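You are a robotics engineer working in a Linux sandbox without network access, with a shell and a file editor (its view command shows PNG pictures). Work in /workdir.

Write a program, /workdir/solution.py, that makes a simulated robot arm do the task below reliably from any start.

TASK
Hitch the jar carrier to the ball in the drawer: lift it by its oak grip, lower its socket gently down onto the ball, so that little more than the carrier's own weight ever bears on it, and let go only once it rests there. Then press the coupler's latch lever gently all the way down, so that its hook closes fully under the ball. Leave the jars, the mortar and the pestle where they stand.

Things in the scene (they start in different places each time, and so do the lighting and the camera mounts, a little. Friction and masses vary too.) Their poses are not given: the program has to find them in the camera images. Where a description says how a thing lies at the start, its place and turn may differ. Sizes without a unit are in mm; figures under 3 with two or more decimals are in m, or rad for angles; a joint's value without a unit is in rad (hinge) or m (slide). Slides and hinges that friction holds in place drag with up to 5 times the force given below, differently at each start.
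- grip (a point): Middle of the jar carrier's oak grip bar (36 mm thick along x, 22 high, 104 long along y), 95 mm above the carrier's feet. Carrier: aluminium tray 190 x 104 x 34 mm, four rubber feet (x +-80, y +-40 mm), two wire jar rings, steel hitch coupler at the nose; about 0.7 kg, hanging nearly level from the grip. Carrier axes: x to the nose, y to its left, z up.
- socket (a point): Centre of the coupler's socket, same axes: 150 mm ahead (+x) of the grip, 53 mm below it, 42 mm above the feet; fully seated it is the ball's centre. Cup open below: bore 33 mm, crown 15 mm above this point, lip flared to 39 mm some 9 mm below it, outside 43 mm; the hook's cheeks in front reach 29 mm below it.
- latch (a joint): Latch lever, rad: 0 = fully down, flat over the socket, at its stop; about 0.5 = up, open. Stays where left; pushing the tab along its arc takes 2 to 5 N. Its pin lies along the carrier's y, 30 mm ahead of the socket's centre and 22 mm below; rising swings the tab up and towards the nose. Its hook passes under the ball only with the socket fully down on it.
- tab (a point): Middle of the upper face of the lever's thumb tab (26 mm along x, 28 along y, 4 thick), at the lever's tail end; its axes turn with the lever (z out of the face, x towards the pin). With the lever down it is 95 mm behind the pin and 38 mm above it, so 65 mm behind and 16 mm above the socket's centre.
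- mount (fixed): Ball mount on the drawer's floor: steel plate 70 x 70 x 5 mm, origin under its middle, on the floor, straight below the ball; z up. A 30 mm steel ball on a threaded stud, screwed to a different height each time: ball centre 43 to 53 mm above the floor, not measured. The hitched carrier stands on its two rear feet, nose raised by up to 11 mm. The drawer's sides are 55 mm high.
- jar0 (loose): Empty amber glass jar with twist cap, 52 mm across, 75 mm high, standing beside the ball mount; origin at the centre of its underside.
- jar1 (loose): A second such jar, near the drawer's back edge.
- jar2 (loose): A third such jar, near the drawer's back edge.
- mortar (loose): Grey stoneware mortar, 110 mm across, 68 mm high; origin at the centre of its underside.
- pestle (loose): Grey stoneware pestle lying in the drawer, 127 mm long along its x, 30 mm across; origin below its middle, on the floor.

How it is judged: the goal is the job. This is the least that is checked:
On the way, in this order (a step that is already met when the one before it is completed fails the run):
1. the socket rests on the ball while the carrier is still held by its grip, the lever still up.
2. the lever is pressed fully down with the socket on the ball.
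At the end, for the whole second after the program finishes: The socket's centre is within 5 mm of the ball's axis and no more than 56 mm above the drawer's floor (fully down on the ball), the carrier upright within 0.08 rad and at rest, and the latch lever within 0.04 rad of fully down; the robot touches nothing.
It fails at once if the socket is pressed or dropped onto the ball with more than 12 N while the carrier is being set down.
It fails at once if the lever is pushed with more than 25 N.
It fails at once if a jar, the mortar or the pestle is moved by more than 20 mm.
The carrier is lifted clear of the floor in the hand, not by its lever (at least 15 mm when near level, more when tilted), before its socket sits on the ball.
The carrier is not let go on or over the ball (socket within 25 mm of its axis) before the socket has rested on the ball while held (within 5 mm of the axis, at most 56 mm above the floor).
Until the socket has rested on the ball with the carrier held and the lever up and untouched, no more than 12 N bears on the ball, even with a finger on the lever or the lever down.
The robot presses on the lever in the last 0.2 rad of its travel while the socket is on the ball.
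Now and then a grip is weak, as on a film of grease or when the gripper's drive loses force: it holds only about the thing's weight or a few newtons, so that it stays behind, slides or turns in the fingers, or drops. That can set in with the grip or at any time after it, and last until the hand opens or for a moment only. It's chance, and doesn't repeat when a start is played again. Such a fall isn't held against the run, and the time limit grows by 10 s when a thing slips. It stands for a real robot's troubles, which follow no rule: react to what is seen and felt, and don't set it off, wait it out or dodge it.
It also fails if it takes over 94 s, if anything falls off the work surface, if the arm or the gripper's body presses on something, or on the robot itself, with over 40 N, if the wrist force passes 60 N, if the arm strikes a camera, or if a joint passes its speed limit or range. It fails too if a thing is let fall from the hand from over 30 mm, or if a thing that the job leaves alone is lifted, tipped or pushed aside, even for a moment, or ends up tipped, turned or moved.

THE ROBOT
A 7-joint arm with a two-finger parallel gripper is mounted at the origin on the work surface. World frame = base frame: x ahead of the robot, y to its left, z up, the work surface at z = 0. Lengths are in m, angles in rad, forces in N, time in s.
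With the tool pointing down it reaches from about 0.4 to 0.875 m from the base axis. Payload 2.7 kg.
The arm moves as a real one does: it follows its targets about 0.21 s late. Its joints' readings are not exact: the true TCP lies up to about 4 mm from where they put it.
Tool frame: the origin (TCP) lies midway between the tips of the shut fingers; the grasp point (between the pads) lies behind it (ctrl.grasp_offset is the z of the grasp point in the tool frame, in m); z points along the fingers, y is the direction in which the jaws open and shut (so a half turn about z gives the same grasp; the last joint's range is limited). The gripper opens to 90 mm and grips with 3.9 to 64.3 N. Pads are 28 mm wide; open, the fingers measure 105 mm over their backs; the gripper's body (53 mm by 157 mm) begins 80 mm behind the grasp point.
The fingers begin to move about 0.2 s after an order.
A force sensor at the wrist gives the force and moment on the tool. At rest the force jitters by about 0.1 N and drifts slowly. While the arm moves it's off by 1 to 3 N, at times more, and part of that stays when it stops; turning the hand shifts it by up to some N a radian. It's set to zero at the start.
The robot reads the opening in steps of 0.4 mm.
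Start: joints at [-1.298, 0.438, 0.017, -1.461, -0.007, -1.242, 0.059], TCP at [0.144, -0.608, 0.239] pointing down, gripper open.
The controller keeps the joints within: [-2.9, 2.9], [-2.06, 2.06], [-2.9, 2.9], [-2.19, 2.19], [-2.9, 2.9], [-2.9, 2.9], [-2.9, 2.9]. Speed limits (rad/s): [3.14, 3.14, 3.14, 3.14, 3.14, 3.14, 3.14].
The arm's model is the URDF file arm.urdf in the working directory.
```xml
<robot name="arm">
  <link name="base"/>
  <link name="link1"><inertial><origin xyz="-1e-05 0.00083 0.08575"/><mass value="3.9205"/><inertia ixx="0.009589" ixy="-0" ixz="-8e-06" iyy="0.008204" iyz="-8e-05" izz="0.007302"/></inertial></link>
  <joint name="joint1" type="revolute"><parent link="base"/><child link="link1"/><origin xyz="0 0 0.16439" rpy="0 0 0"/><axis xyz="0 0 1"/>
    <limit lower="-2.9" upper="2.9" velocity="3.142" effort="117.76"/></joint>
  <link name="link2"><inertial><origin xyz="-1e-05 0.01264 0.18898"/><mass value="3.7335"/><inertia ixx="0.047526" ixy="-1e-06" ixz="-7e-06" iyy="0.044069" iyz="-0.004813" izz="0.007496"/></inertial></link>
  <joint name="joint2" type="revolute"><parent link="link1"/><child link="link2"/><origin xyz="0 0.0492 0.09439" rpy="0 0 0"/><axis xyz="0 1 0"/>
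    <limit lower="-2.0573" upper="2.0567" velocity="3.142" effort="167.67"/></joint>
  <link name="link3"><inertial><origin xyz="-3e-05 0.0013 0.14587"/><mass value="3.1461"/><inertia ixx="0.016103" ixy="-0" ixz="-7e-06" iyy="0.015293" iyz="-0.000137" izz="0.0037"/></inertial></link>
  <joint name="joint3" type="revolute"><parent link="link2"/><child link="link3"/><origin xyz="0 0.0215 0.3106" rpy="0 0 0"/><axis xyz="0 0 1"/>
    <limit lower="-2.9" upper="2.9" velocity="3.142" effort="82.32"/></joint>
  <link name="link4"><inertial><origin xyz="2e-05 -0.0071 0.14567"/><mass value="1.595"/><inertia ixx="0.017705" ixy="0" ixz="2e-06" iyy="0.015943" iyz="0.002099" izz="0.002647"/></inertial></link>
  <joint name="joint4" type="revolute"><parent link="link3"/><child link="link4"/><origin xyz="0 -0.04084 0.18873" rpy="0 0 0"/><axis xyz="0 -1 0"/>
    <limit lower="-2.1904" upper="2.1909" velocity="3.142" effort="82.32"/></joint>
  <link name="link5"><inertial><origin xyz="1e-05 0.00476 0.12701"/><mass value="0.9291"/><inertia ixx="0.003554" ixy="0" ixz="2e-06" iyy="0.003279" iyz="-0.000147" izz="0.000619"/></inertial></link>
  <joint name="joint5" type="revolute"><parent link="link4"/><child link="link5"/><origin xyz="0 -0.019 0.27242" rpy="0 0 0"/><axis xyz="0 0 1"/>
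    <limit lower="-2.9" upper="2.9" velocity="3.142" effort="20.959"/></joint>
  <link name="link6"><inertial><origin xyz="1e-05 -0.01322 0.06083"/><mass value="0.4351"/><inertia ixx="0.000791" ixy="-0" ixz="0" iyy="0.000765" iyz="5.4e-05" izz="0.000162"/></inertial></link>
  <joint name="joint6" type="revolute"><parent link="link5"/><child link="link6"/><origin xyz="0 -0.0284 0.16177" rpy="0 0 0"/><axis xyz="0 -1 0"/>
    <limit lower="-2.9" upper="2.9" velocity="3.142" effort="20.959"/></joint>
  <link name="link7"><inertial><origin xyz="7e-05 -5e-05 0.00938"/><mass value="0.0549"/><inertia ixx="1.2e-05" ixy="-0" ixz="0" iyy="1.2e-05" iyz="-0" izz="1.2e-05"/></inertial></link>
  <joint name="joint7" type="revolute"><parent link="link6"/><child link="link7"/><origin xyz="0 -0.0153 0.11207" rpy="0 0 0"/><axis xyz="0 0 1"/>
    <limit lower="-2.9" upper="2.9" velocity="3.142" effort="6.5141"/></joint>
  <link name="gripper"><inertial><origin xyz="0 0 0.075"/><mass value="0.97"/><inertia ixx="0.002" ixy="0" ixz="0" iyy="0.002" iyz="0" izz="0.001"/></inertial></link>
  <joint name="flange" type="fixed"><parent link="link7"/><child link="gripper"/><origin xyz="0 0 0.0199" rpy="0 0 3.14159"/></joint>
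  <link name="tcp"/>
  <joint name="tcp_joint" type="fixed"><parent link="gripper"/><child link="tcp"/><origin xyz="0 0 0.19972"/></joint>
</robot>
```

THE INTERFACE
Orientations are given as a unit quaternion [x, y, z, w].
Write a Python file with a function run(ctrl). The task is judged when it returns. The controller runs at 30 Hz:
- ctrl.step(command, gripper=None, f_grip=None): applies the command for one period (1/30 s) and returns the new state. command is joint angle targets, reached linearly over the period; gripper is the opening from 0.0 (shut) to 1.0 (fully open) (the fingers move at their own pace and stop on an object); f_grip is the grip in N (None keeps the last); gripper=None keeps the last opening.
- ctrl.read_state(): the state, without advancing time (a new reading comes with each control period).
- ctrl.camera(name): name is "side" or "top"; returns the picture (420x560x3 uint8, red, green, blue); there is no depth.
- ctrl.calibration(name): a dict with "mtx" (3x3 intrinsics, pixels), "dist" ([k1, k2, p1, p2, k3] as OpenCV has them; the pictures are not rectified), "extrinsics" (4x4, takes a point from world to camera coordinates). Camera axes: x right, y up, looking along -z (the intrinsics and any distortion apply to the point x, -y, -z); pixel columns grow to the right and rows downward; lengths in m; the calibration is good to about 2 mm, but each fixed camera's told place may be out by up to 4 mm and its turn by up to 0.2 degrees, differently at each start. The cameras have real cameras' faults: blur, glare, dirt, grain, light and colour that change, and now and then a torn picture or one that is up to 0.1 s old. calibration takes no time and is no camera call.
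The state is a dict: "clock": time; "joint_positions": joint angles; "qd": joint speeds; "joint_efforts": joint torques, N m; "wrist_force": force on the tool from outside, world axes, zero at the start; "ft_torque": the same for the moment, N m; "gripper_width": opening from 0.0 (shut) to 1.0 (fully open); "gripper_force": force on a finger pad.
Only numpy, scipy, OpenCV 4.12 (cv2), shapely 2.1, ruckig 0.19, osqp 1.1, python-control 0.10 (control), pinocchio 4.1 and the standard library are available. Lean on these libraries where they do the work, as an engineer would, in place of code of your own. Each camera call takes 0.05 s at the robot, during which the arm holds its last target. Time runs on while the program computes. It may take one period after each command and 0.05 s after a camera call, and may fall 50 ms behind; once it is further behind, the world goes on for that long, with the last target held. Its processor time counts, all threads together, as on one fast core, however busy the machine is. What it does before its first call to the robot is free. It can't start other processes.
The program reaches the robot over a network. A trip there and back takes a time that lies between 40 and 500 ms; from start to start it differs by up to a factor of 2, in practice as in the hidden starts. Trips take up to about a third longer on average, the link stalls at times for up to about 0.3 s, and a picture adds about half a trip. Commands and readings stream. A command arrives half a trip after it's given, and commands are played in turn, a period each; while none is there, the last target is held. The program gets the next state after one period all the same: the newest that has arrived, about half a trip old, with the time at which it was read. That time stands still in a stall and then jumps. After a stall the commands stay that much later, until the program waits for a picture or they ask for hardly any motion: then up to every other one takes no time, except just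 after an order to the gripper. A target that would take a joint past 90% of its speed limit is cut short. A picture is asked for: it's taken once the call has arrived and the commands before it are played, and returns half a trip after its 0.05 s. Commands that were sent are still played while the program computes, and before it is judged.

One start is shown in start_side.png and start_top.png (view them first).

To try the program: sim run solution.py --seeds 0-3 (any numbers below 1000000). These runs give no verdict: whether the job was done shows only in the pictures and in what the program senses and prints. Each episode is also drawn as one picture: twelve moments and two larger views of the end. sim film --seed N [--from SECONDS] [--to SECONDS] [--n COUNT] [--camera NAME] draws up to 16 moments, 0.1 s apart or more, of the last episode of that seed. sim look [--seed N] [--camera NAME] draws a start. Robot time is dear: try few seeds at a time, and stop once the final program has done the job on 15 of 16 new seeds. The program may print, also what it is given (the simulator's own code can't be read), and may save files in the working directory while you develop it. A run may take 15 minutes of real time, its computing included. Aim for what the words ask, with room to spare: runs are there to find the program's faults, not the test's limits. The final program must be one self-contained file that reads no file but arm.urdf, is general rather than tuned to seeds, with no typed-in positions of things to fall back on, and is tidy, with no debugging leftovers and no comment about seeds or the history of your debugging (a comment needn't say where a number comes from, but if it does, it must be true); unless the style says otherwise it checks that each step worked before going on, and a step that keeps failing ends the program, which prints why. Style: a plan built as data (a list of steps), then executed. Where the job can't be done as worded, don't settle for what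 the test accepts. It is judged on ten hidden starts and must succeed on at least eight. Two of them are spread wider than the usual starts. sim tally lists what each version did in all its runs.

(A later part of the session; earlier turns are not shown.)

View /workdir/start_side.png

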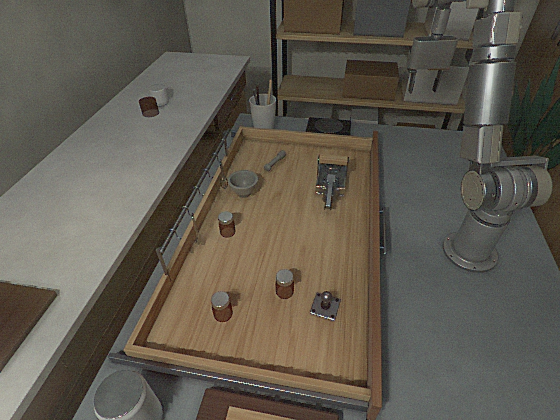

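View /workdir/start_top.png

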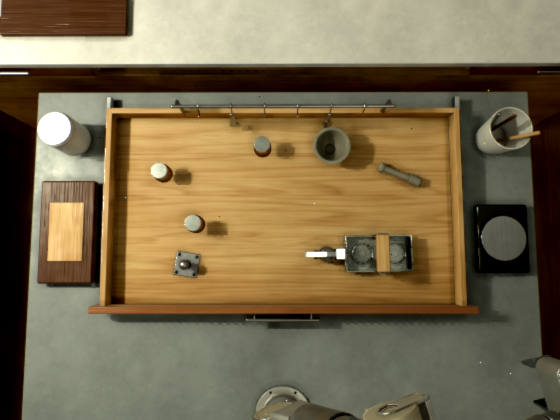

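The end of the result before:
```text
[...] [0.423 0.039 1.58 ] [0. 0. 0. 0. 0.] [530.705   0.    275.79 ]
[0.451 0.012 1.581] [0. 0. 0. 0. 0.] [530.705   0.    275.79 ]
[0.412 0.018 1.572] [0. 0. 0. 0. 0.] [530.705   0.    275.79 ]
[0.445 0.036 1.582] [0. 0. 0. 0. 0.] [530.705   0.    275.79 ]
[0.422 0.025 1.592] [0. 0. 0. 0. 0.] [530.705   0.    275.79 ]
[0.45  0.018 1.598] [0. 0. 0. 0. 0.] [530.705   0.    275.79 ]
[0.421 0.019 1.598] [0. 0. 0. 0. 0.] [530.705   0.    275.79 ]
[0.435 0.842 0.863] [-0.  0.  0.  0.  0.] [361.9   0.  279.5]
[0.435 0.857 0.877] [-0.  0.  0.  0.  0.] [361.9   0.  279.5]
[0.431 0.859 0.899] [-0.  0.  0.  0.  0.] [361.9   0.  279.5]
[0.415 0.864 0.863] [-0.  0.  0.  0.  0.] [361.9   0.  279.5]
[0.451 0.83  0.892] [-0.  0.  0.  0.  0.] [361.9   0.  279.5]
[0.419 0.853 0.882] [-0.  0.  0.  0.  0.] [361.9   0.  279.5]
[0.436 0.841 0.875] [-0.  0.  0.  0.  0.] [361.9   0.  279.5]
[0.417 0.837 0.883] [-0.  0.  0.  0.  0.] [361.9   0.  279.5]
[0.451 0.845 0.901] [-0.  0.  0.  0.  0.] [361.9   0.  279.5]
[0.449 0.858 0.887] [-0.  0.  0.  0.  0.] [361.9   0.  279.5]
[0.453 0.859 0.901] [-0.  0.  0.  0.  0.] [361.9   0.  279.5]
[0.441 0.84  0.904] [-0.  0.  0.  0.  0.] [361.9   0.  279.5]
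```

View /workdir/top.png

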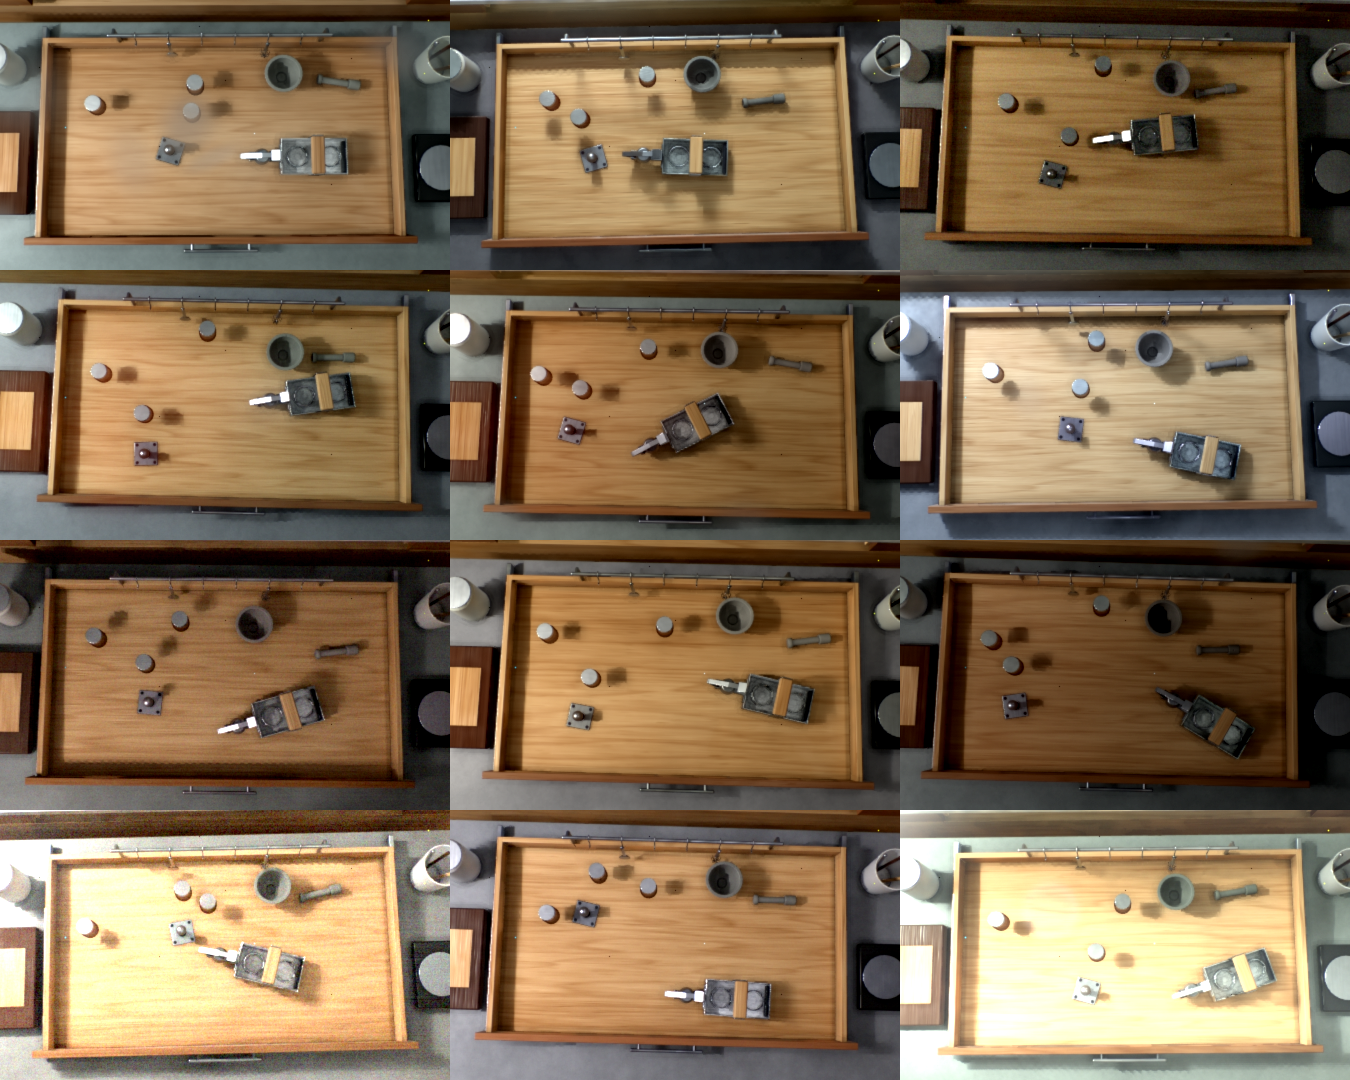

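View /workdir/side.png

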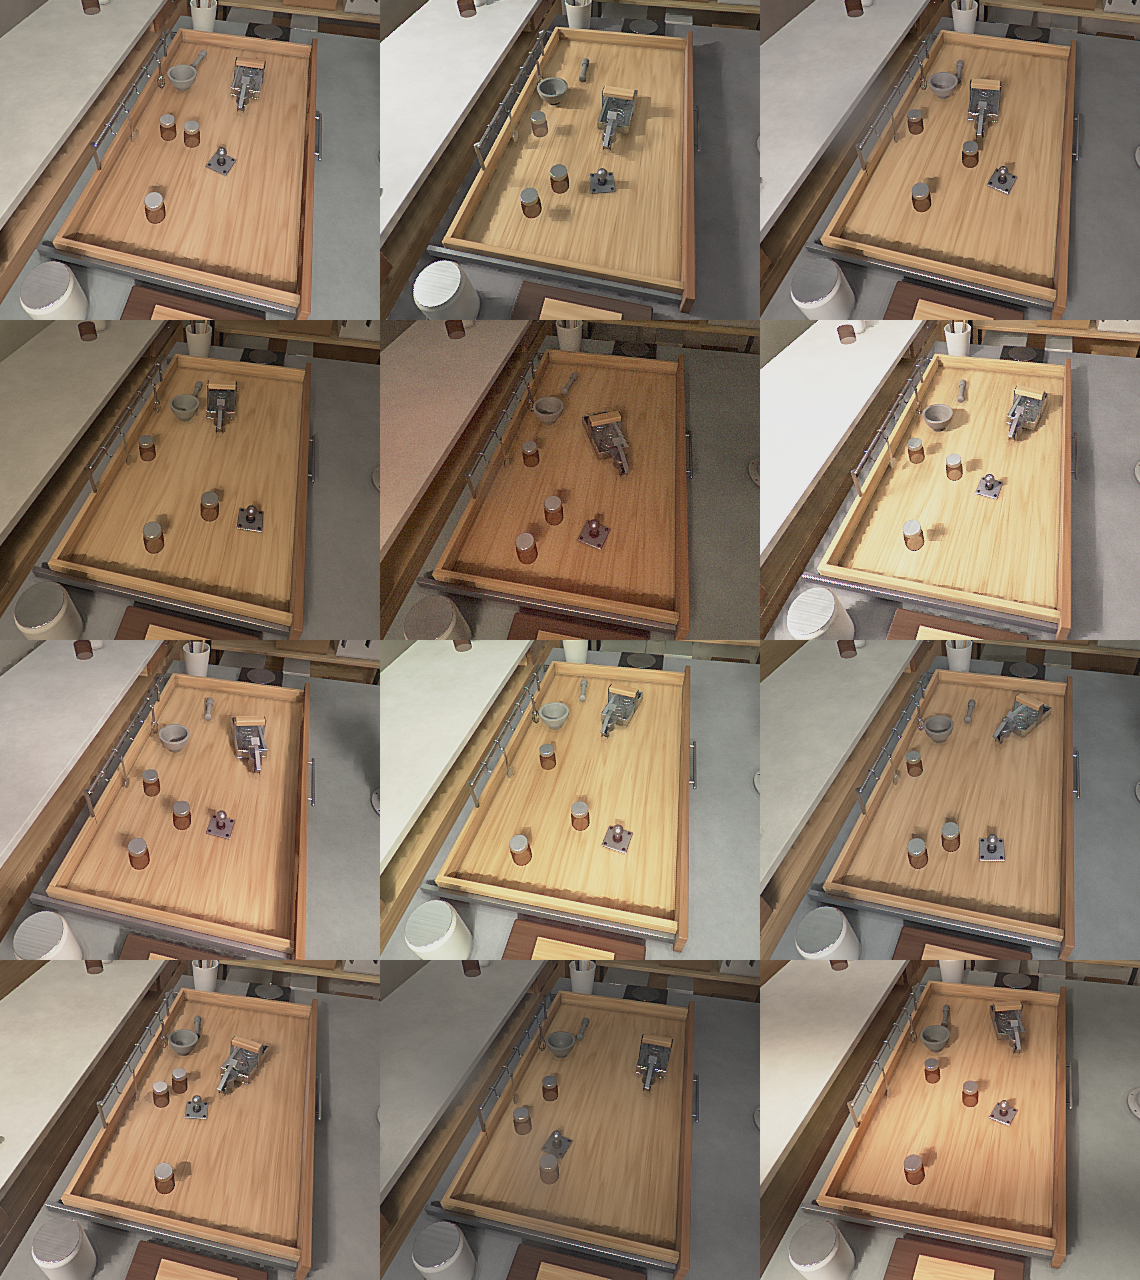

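```bash
cd /workdir; cat > v0.py <<'E'
import cv2,numpy as np,pickle
D=[pickle.load(open(f'data/s{i}.pkl','rb')) for i in range(12)]
def proj(c,P):
    E=c['extrinsics'];p=(P@E[:3,:3].T+E[:3,3])*[1,-1,-1];p=p@c['mtx'].T;return p[...,:2]/p[...,2:]
def rect(c,im,z):
    X,Y=np.meshgrid(np.arange(1.05,.2,-.003),np.arange(.68,-.68,-.003),indexing='ij')
    uv=proj(c,np.dstack([X,Y,X*0+z])).astype('f4');return cv2.remap(im,uv,None,cv2.INTER_LINEAR)
for n in('top','side'):
  o=[]
  for d in D:
    im=np.median(d[n],0).astype('f4');im=cv2.GaussianBlur(im,(0,0),.6)
    w=(im[...,0]-im[...,2])/(im[...,0]+im[...,2]+6)
    r=rect(d['cal'][n],w,.012);m=np.median(r[60:220,90:360]);o.append(np.clip(r/m*150+50,0,255))
  cv2.imwrite(n+'.png',np.vstack([np.hstack(o[r*3:r*3+3]) for r in range(4)]))
E
python v0.py; sim look --seed 1 --camera side; sim look --seed 1 --camera foo; ls pics
```

View /workdir/top.png

View /workdir/side.png

```text
picture: /workdir/pics/look_1.png
look_1.png
[ WARN:0@0.333] global loadsave.cpp:1063 imwrite_ Unsupported depth image for selected encoder is fallbacked to CV_8U.
refused: cameras: side, top
```

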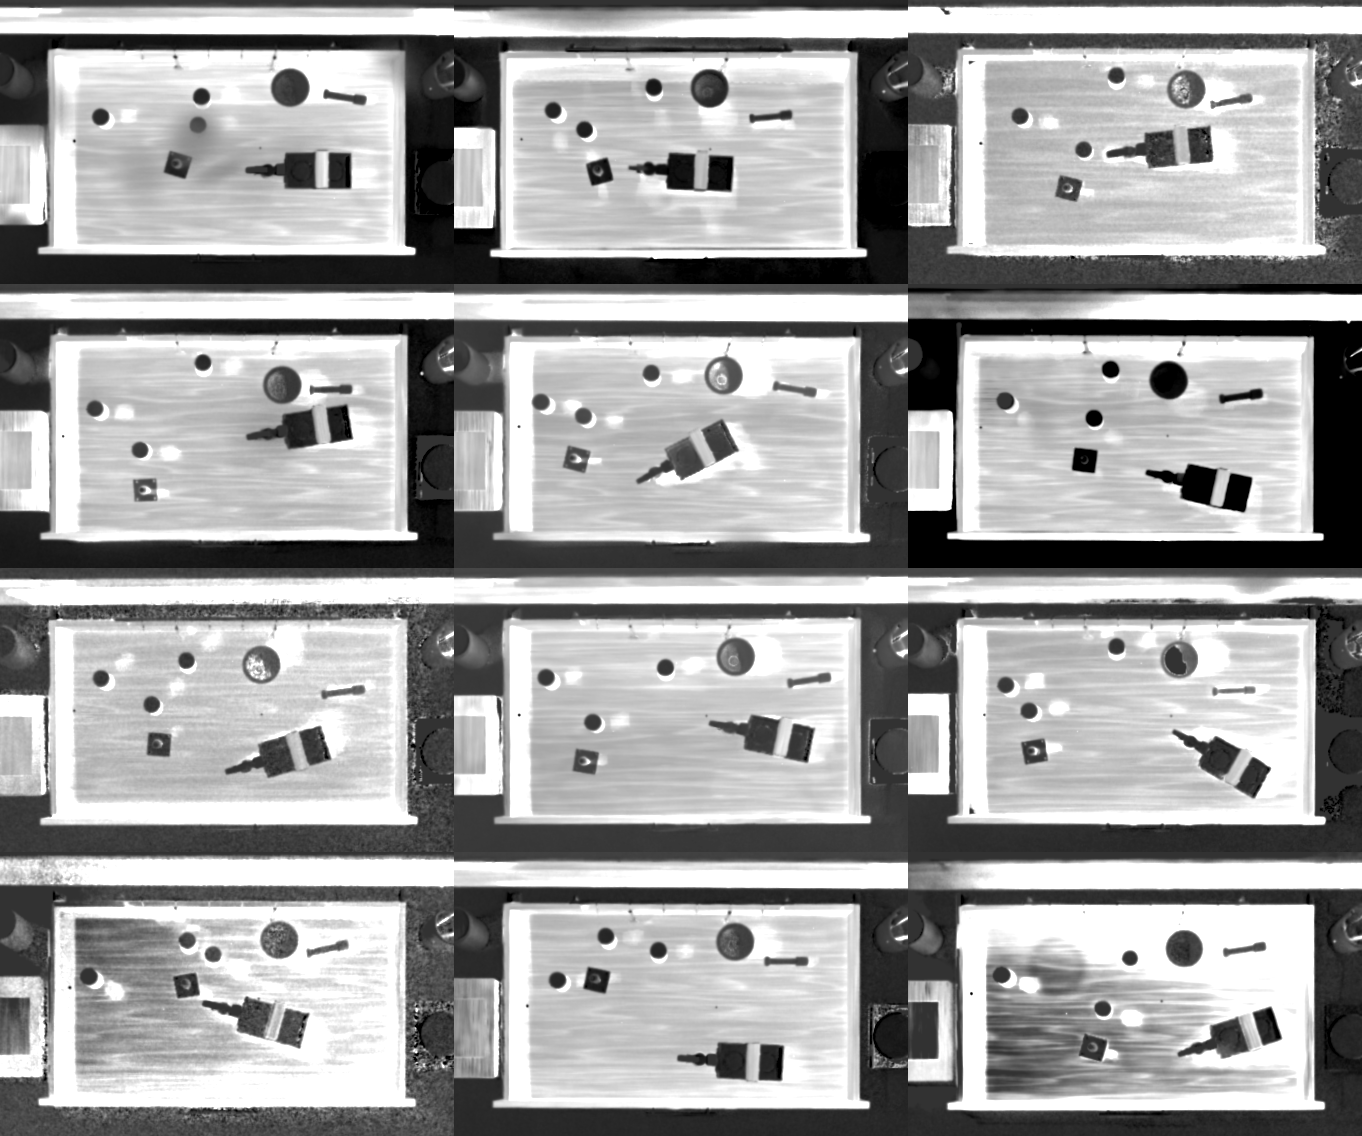

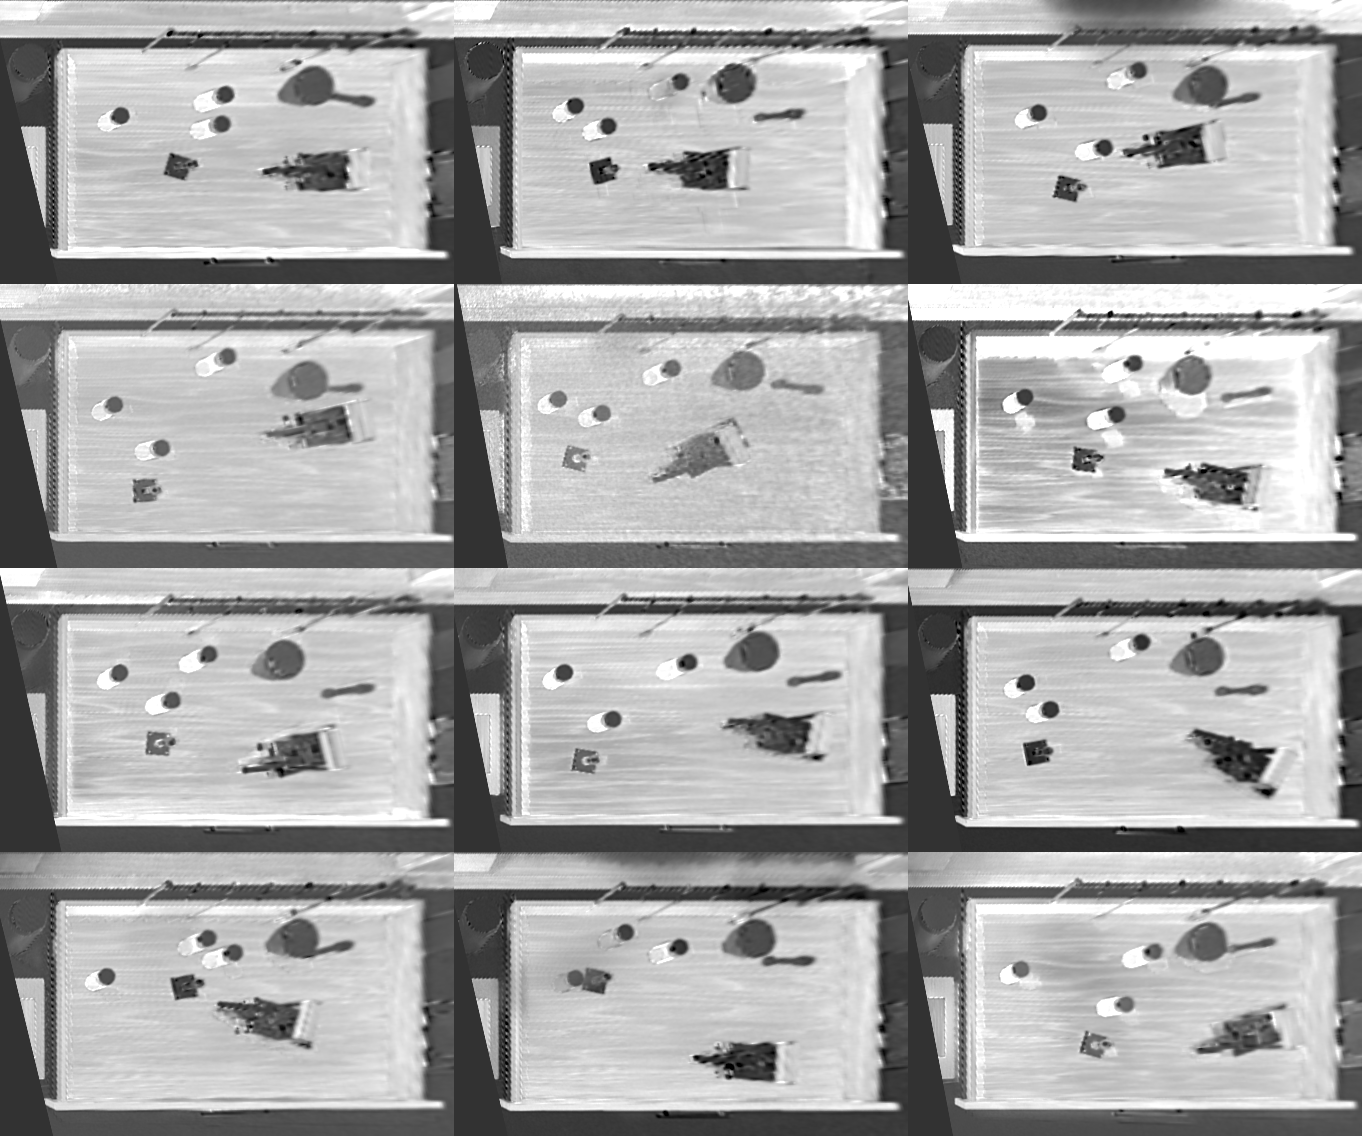

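```bash
cd /workdir; cat > v1.py <<'E'
import cv2,numpy as np,pickle
D=[pickle.load(open(f'data/s{i}.pkl','rb')) for i in range(12)]
def z(i,n,x,y,w=80,h=80,k=6):
    im=np.mean(D[i][n],0)[y-h//2:y+h//2,x-w//2:x+w//2,::-1];im=(im/np.percentile(im,98))**.7*240
    return cv2.resize(im,None,fx=k,fy=k,interpolation=cv2.INTER_CUBIC).clip(0,255).astype('u1')
a=np.hstack([z(1,'side',305,218),z(4,'side',297,222),z(9,'side',313,205)])
b=np.hstack([z(1,'top',285,228,120),z(4,'top',295,225,120)])
c=np.hstack([z(1,'side',292,280,40,40,6),z(3,'side',321,298,40,40,6),z(7,'side',308,298,40,40,6),z(1,'top',204,229,40,40,6),z(3,'top',206,254,40,40,6),z(11,'top',247,250,40,40,6)])
cv2.imwrite('z.png',np.vstack([a,b,c]))
E
python v1.py
```

View /workdir/z.png

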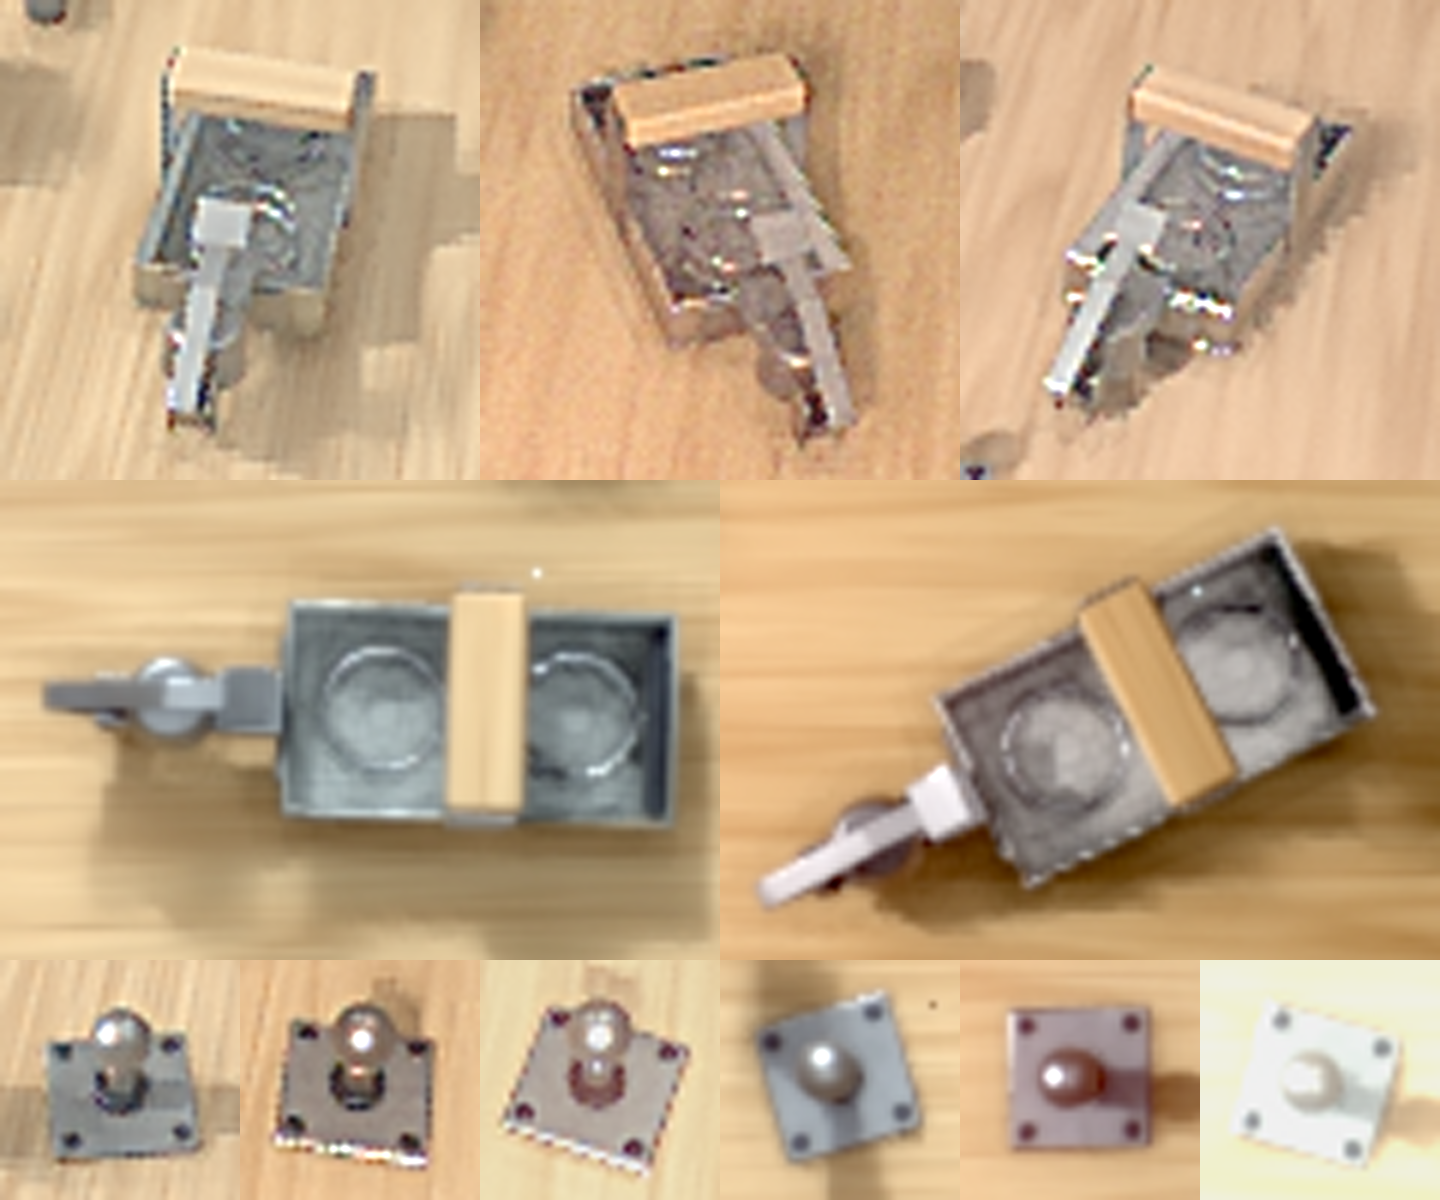

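```bash
cd /workdir; mkdir -p src; cat > src/0head.py <<'E'
"""Hitch the jar carrier to the ball in the drawer and close the coupler's latch.

The cameras give the places of things to a few millimetres; the wrist's force sensor does the
rest. PLAN, at the end of the file, lists the steps. Lengths are in m, angles in rad.
"""
from collections import Counter, deque, namedtuple

import cv2
import numpy as np
import pinocchio as pin
from scipy import ndimage, optimize
from scipy.spatial.transform import Rotation

cv2.setNumThreads(1)

MM = 1e-3
DT = 1 / 30
UP = np.array([0.0, 0.0, 1.0])

# The carrier's frame: origin between the feet, under the grip; x to the nose, z up.
GRIP = np.array([0, 0, 95]) * MM
GRIP_SIZE = np.array([36, 104, 22]) * MM
SOCKET = np.array([150, 0, 42]) * MM
PIN = np.array([180, 0, 20]) * MM
HEEL = np.array([-80, 0, 0]) * MM       # midway between the rear feet
TAB = np.array([-95, 0, 38]) * MM       # from the pin, with the lever down
LEVER_UP = 0.5
BALL_RADIUS = 15 * MM
BALL_LOW, BALL_HIGH = 43 * MM, 53 * MM  # range of the ball's centre above the floor


class StepFailed(Exception):
    """A step did not have the effect it should have."""


class Slipped(StepFailed):
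    """The carrier has moved in the fingers, or left them."""


# ---------------------------------------------------------------- geometry

def pose(position, yaw=0.0, nose_up=0.0):
    """4x4 transform that is turned about z, with its x axis raised by nose_up."""
    c, s, cn, sn = np.cos(yaw), np.sin(yaw), np.cos(nose_up), np.sin(nose_up)
    return np.array([[c * cn, -s, -c * sn, position[0]],
                     [s * cn, c, -s * sn, position[1]],
                     [sn, 0, cn, position[2]],
                     [0, 0, 0, 1]])


def apply(frame, points):
    return points @ frame[:3, :3].T + frame[:3, 3]


def shifted(frame, offset):
    return pose(offset) @ frame


def pitched(frame, pivot, nose_up):
    """The frame turned about its own y axis through pivot, a point in that frame."""
    return frame @ pose(pivot, 0.0, nose_up) @ pose(-pivot)


def yaw_of(frame):
    return np.arctan2(frame[1, 0], frame[0, 0])


def nose_up_of(frame):
    return np.arcsin(frame[2, 0])


def wrap(angle):
    return (angle + np.pi) % (2 * np.pi) - np.pi


def lever_frame(angle):
    """The lever's frame, with its origin on the pin, in the carrier's frame."""
    return pose(PIN, 0.0, -angle)


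def strip(x0, z0, x1, z1, width):
    """Corners of a rectangle that is centred on y = 0, from sizes in mm."""
    y = width / 2
    return np.array([[x0, -y, z0], [x1, -y, z1], [x1, y, z1], [x0, y, z0]]) * MM


def disc(x, y, z, radius):
    """Outline of a level disc, from sizes in mm."""
    a = np.linspace(0, 2 * np.pi, 16, endpoint=False)
    return np.column_stack([x + radius * np.cos(a), y + radius * np.sin(a), z + 0 * a]) * MM


E
cat > src/1vision.py <<'E'
# ---------------------------------------------------------------- vision

# Upright metal faces mirror the wood, so the models hold only the faces that look upward.
BODY_FACES = [strip(-95, 37, 95, 37, 104), strip(95, 40, 132, 44, 28), disc(150, 0, 54, 19)]
LEVER_FACES = [strip(3, 46, -62, 46, 14), strip(-62, 46, -82, 38, 14),
               strip(-82, 38, -108, 38, 28)]
GRIP_CORNERS = np.vstack([strip(-18, 86, 18, 86, 104), strip(-18, 104, 18, 104, 104)])
PLATE = strip(-35, 5, 35, 5, 70)
SCREWS = np.array([[x, y, 6] for x in (-26, 26) for y in (-26, 26)]) * MM

# Maps of the work surface in front of the robot: rows along x, columns along y.
CELL = 3 * MM
MAP_XY = np.stack(np.meshgrid(np.arange(0.25, 1.0, CELL), np.arange(-0.63, 0.63, CELL),
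                              indexing="ij"), axis=-1)


def sample(image, pixels):
    """Bilinear samples of an image at (column, row) positions."""
    grid = pixels.reshape(pixels.shape[0], -1, 2).astype(np.float32)
    values = cv2.remap(image, grid, None, cv2.INTER_LINEAR, borderMode=cv2.BORDER_REPLICATE)
    return values.reshape(pixels.shape[:-1])


def correlation(a, b, weight):
    a = a - np.average(a, weights=weight)
    b = b - np.average(b, weights=weight)
    return (weight * a * b).sum() / np.sqrt((weight * a * a).sum() * (weight * b * b).sum() + 1e-9)


def maximise(score, start, steps):
    """Local search from start, with a first step for each parameter: the best ones, and score."""
    start, steps = np.asarray(start, float), np.asarray(steps, float)
    simplex = np.vstack([np.zeros(len(start)), np.eye(len(start))])
    best = optimize.minimize(lambda u: -score(start + u * steps), simplex[0], method="Nelder-Mead",
                             options=dict(initial_simplex=simplex, xatol=0.03, fatol=1e-3,
                                          maxfev=60 * len(start)))
    return start + best.x * steps, -best.fun


class View:
    """A camera's picture (the median of a few), reduced to what the lighting hardly changes."""

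    def __init__(self, calibration, pictures):
        self.extrinsics = np.array(calibration["extrinsics"], float)
        self.mtx = np.array(calibration["mtx"], float)
        self.dist = np.ravel(calibration["dist"])
        rgb = np.sort(pictures, axis=0)[len(pictures) // 2].astype(np.float32)
        rgb = cv2.GaussianBlur(rgb, (0, 0), 0.6)
        self.light = np.log(rgb.mean(axis=2) + 8)
        self.warmth = (rgb[..., 0] - rgb[..., 2]) / (rgb[..., 0] + rgb[..., 2] + 6)
        middle = self.plan(self.warmth, 0.0)[40:-40, 70:-70]
        self.grey_warmth, self.wood_warmth = np.percentile(middle, [2, 55])
        coded = np.clip(self.warmth * 170 + 85, 0, 255).astype(np.uint8)
        wood = (cv2.medianBlur(coded, 71).astype(np.float32) - 85) / 170
        span = np.maximum(wood - self.grey_warmth, 0.3 * (self.wood_warmth - self.grey_warmth))
        # 0 on wood, lit or shaded; 1 on metal and stoneware.
        self.grey = np.clip(1 - (self.warmth - self.grey_warmth) / span, 0, 1).astype(np.float32)

    def project(self, points):
        p = apply(self.extrinsics, points)
        x, y = -p[..., 0] / p[..., 2], p[..., 1] / p[..., 2]
        if self.dist.any():
            k1, k2, p1, p2, k3 = self.dist
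            r2 = x * x + y * y
            radial = 1 + r2 * (k1 + r2 * (k2 + r2 * k3))
            x, y = (x * radial + 2 * p1 * x * y + p2 * (r2 + 2 * x * x),
                    y * radial + 2 * p2 * x * y + p1 * (r2 + 2 * y * y))
        return np.stack([x, y], axis=-1) @ self.mtx[:2, :2].T + self.mtx[:2, 2]

    def plan(self, image, height):
        """One of this view's images as a map of the level plane at the given height."""
        return sample(image, self.project(np.dstack([MAP_XY, np.full(MAP_XY.shape[:2], height)])))


def template_axes(reach, cell, yaw):
    """Coordinates in mm, in a frame turned by yaw, of the cells of a square template."""
    n = int(reach / cell)
    x, y = np.mgrid[-n:n + 1, -n:n + 1] * cell / MM
    return x * np.cos(yaw) + y * np.sin(yaw), y * np.cos(yaw) - x * np.sin(yaw)


def contrast(image, inside, outside):
    """Mean of the image over one template minus its mean over another, at every cell."""
    return cv2.filter2D(image, -1, (inside / inside.sum() - outside / outside.sum()))


def find_drawer(top):
    """Map of the drawer's floor: the wooden rectangle, less a margin for its sides."""
    wood = top.plan(top.warmth, 55 * MM) > (top.grey_warmth + top.wood_warmth) / 2
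    labels, _ = ndimage.label(ndimage.binary_opening(wood, iterations=2))
    drawer = ndimage.binary_fill_holes(labels == 1 + np.argmax(np.bincount(labels.ravel())[1:]))
    rows, columns = drawer.sum(axis=1), drawer.sum(axis=0)
    box = np.zeros_like(drawer)
    rows, columns = (np.flatnonzero(n > 0.4 * n.max()) for n in (rows, columns))
    box[rows[0]:rows[-1] + 1, columns[0]:columns[-1] + 1] = True
    return ndimage.binary_erosion(box, iterations=int(27 * MM / CELL))


def mount_evidence(view, floor, yaws):
    """For each yaw, a map of how much each place looks like a grey plate with dark screws."""
    grey, light = (view.plan(image, floor + 5 * MM) for image in (view.grey, view.light))
    detail = light - cv2.GaussianBlur(light, (0, 0), 2.5)
    detail /= np.sqrt(cv2.blur(detail ** 2, (25, 25))) + 0.01
    maps = []
    for yaw in yaws:
        u, v = np.abs(template_axes(66 * MM, CELL, yaw))
        edge, screw = np.maximum(u, v), np.hypot(u - 26, v - 26)
        plate = contrast(grey, (edge < 34) & (np.hypot(u, v) > 27), (edge > 37) & (edge < 46))
        screws = contrast(detail, (edge < 34) & (screw > 6) & (screw < 13), screw < 4.5)
        maps.append(np.sqrt(np.maximum(plate, 0) * np.maximum(screws, 0)))
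    return np.array(maps)


def fit_mount(view, floor, guess):
    """Refine the plate's (x, y, yaw) in one view, on its edges and its screws."""
    along = np.linspace(-30, 30, 13)
    inner, outer = (np.vstack([apply(pose([0, 0, 0], k * np.pi / 2),
                                     np.column_stack([0 * along + d, along, 0 * along + 5]) * MM)
                               for k in range(4)]) for d in (32.5, 37.5))
    cores, rings = (np.vstack([s + disc(0, 0, 0, r) for s in SCREWS]) for r in (2, 6.5))
    centre = view.project(np.array([[guess[0], guess[1], floor]]))[0]
    spread = cv2.getRectSubPix(view.light, (25, 25), tuple(centre)).std() + 0.01

    def score(p):
        frame = pose([p[0], p[1], floor], p[2])
        grey_in, grey_out, core, ring = (
            sample(image, view.project(apply(frame, points))) for image, points in
            [(view.grey, inner), (view.grey, outer), (view.light, cores), (view.light, rings)])
        darkness = np.median(ring.reshape(4, -1), axis=1).mean() - core.mean()
        return (grey_in - grey_out).mean() + 0.5 * darkness / spread

    return maximise(score, guess, [2 * MM, 2 * MM, 0.06])[0]


def find_mount(top, side, floor, drawer):
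    """The plate's (x, y, yaw) as each of the two views has it."""
    yaws = np.linspace(0, np.pi / 2, 10, endpoint=False)
    in_top, in_side = (mount_evidence(view, floor, yaws) for view in (top, side))
    n = int(24 * MM / CELL)     # how far the views may disagree
    both = (in_top + ndimage.maximum_filter(in_side, (3, 2 * n + 1, 2 * n + 1), mode="wrap"))
    k, i, j = np.unravel_index(np.argmax(both * drawer), both.shape)
    if both[k, i, j] < 0.9:
        raise StepFailed("the ball mount is not to be seen")
    near = in_side[:, i - n:i + n + 1, j - n:j + n + 1]
    ks, di, dj = np.unravel_index(np.argmax(near), near.shape)
    DBG.append((both*drawer,in_top[k,i,j],near.max())) #DBG
    return (fit_mount(top, floor, [*MAP_XY[i, j], yaws[k]]),
            fit_mount(side, floor, [*MAP_XY[i - n + di, j - n + dj], yaws[ks]]))


def draw(view, solids, corner, shape, zoom=4):
    """Coverage image of (points, value) convex solids, in a window of the view's picture."""
    canvas = np.zeros((shape[0] * zoom, shape[1] * zoom), np.uint8)
    pixels = view.project(np.vstack([points for points, _ in solids]))
    pixels = np.round(((pixels - corner + 0.5) * zoom - 0.5) * 16).astype(np.int32)
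    ends = np.cumsum([len(points) for points, _ in solids])
    for part, (_, value) in zip(np.split(pixels, ends[:-1]), solids):
        cv2.fillConvexPoly(canvas, cv2.convexHull(part), 255 * value, shift=4)
    return cv2.resize(canvas, shape[::-1], interpolation=cv2.INTER_AREA).astype(np.float32) / 255


def carrier_solids(frame, lever):
    arm = frame @ lever_frame(lever)
    return ([(apply(frame, face), 1) for face in BODY_FACES] + [(apply(frame, GRIP_CORNERS), 0)]
            + [(apply(arm, face), 1) for face in LEVER_FACES])


class CarrierMatch:
    """Scores poses of the carrier, near a guess, against one view."""

    def __init__(self, view, guess, lever, hidden=()):
        self.view = view
        size = view.grey.shape
        whole = [(points, 1) for points, _ in carrier_solids(guess, lever)]
        weight = cv2.dilate(draw(view, whole, 0, size, 1), np.ones((13, 13)))
        area = weight.sum()
        x, y, w, h = cv2.boundingRect(weight.astype(np.uint8))
        if hidden:
            weight *= 1 - draw(view, [(points, 1) for points in hidden], 0, size, 1)
        self.visible = weight.sum() / area
        self.corner = np.array([x, y])
        self.weight = weight[y:y + h, x:x + w] + 1e-6
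        self.grey = view.grey[y:y + h, x:x + w]

    def __call__(self, frame, lever):
        model = draw(self.view, carrier_solids(frame, lever), self.corner, self.grey.shape)
        return correlation(cv2.GaussianBlur(model, (0, 0), 0.9), self.grey, self.weight)


def find_carrier(top, floor, drawer):
    """The carrier's frame, standing on the floor, from the top view."""
    grey = cv2.pyrDown(top.plan(top.grey, floor + 45 * MM) * drawer)
    yaws = np.linspace(-np.pi, np.pi, 60, endpoint=False)
    maps = []
    for yaw in yaws:
        u, v = template_axes(0.23, 2 * CELL, yaw)
        metal = ((abs(u) < 95) & (abs(u) > 20) & (abs(v) < 52)
                 | (abs(u - 148) < 53) & (abs(v) < 13))
        around = (abs(u - 50) < 165) & (abs(v) < np.where(u < 115, 72, 45))
        maps.append(contrast(grey, metal, around & ~metal))
    k, i, j = np.unravel_index(np.argmax(maps), np.shape(maps))
    fits = [fit_standing(top, pose([*MAP_XY[2 * i, 2 * j], floor], yaws[k] + turn))
            for turn in (0, np.pi)]
    frame, score = max(fits, key=lambda fit: fit[1])
    DBG.append([f[1] for f in fits]) #DBG
    if score < 0.6:
        raise StepFailed("the carrier is not to be seen standing in the drawer")
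    return frame


def fit_standing(view, frame):
    """Refine the carrier's place and heading on the floor: its frame, and the match."""
    for step in (8 * MM, 2 * MM):
        match = CarrierMatch(view, frame, LEVER_UP)
        p, score = maximise(lambda p: match(frame @ pose([p[0], p[1], 0], p[2]), LEVER_UP),
                            [0, 0, 0], [step, step, 8 * step])
        frame = frame @ pose([p[0], p[1], 0], p[2])
    return frame, score

DBG=[] #DBG

E
cat > v2.py <<'E'
import pickle,time,sys,glob
exec(open('src/0head.py').read()+open('src/1vision.py').read())
np.set_printoptions(precision=1,suppress=True,linewidth=200)
def ov(view,im,solids,c,w=120,h=80,k=4):
    u=view.project(c[None])[0].round().astype(int)-[w//2,h//2]
    im=im[u[1]:u[1]+h,u[0]:u[0]+w,::-1].astype('f4');im=(im/np.percentile(im,98))**.7*240
    im=cv2.resize(im,None,fx=k,fy=k,interpolation=cv2.INTER_CUBIC).clip(0,255).astype('u1')
    for p,_ in solids: cv2.polylines(im,[cv2.convexHull((((view.project(p)-u+.5)*k-.5)*16).astype('i4'))],True,(0,255,0),1,cv2.LINE_AA,4)
    return im
if __name__=='__main__':
  F=float(sys.argv[1]);o=[]
  for i in range(12):
    d=pickle.load(open(f'data/s{i}.pkl','rb'));t=time.process_time()
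    top,side=(View(d['cal'][n],d[n]) for n in('top','side'));t1=time.process_time()
    dr=find_drawer(top);mt,ms=find_mount(top,side,F,dr);t2=time.process_time();C=find_carrier(top,F,dr);t3=time.process_time()
    Cs,ss=fit_standing(side,C)
    b=DBG[-2][0].max(0);b2=b*(np.linalg.norm(MAP_XY-mt[:2],axis=2)>.05)
    print(i,'t %.2f %.2f %.2f'%(t1-t,t2-t1,t3-t2),MAP_XY[dr].min(0)*1e3,MAP_XY[dr].max(0)*1e3,'m',mt[:2]*1e3,(ms-mt)*1e3,'%.2f %.2f 2nd %.2f'%(*DBG[-2][1:],b2.max()),'C',(Cs-C)[:2,3]*1e3,'%.3f'%(yaw_of(Cs)-yaw_of(C)),'%.2f %.2f %.2f'%(*DBG[-1],ss))
    M=lambda m:[(apply(pose([*m[:2],F],m[2]),p),1) for p in [PLATE]+[s+disc(0,0,0,5) for s in SCREWS]]
    c=apply(C,np.array([.05,0,.05]))
    o.append(np.hstack([ov(top,d['top'][0],carrier_solids(C,.5),c),ov(side,d['side'][0],carrier_solids(Cs,.5),c,80),ov(top,d['top'][0],M(mt),np.r_[mt[:2],F],40,40,8),ov(side,d['side'][0],M(ms),np.r_[ms[:2],F],40,40,8)]))
  cv2.imwrite('z.png',np.vstack([o[i] for i in (1,4,8,10,11)]))
E
python v2.py .012
```

View /workdir/z.png

```text
0 t 0.07 0.23 0.14 [ 319. -492.] [859. 600.] m [556.7 147.3] [-6.1  3.7 11.1] 1.41 1.52 2nd 1.37 C [-5.1  7.3] 0.000 0.98 0.82 0.93
1 t 0.05 0.23 0.13 [ 310. -486.] [853. 501.] m [535.  244.2] [ 2.9 -6.4  2.6] 1.47 1.57 2nd 1.40 C [ 3.5 -4.8] 0.005 0.99 0.82 0.95
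2 t 0.05 0.23 0.13 [ 316. -498.] [865. 492.] m [485.4 198.3] [ 0.6  6.4 12.9] 1.51 1.44 2nd 1.36 C [1.  7.3] 0.017 0.97 0.81 0.93
3 t 0.05 0.24 0.14 [ 313. -498.] [856. 600.] m [432.6 243.6] [ -0.6   4.2 -10.3] 1.11 1.35 2nd 1.52 C [-2.5  5. ] -0.013 0.98 0.82 0.93
4 t 0.05 0.23 0.13 [ 310. -495.] [853. 600.] m [525.1 312.4] [ 2.9  4.5 22.3] 1.26 1.24 2nd 1.28 C [1.4 5.6] -0.007 0.97 0.82 0.90
5 t 0.05 0.22 0.14 [ 313. -492.] [856. 495.] m [522.4 151.2] [0.7 2.  2.6] 1.65 1.51 2nd 1.26 C [5.  1.2] 0.027 0.98 0.84 0.90
6 t 0.05 0.22 0.14 [ 313. -498.] [856. 600.] m [521.8 203.7] [ 2.2  5.8 -0.4] 1.51 1.14 2nd 1.51 C [-3.  6.] -0.027 0.98 0.82 0.89
7 t 0.04 0.23 0.14 [ 316. -495.] [856. 600.] m [470.4 285. ] [2.3 4.5 2.3] 1.37 1.39 2nd 1.30 C [4.1 5.8] 0.018 0.98 0.82 0.92
8 t 0.04 0.23 0.14 [ 313. -498.] [856. 489.] m [500.9 300. ] [-2.9 -2.1  6.8] 1.58 1.72 2nd 1.19 C [ 2.5 -1.9] 0.033 0.98 0.82 0.92
9 t 0.05 0.22 0.14 [ 316. -492.] [862. 549.] m [650.5 121.1] [-5.2  9.5 -4. ] 1.68 1.58 2nd 1.24 C [-0.7 12.4] 0.031 0.95 0.78 0.92
10 t 0.05 0.22 0.14 [ 313. -492.] [856. 489.] m [665.9 251.9] [-1.2  7.2 14.4] 1.34 1.14 2nd 1.37 C [-0.7  9.9] 0.005 0.98 0.83 0.94
11 t 0.04 0.23 0.13 [ 307. -495.] [853. 483.] m [463.6 124.4] [ 8.6  0.9 15.9] 1.61 1.38 2nd 1.27 C [4.9 5.4] -0.013 0.96 0.74 0.93
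```

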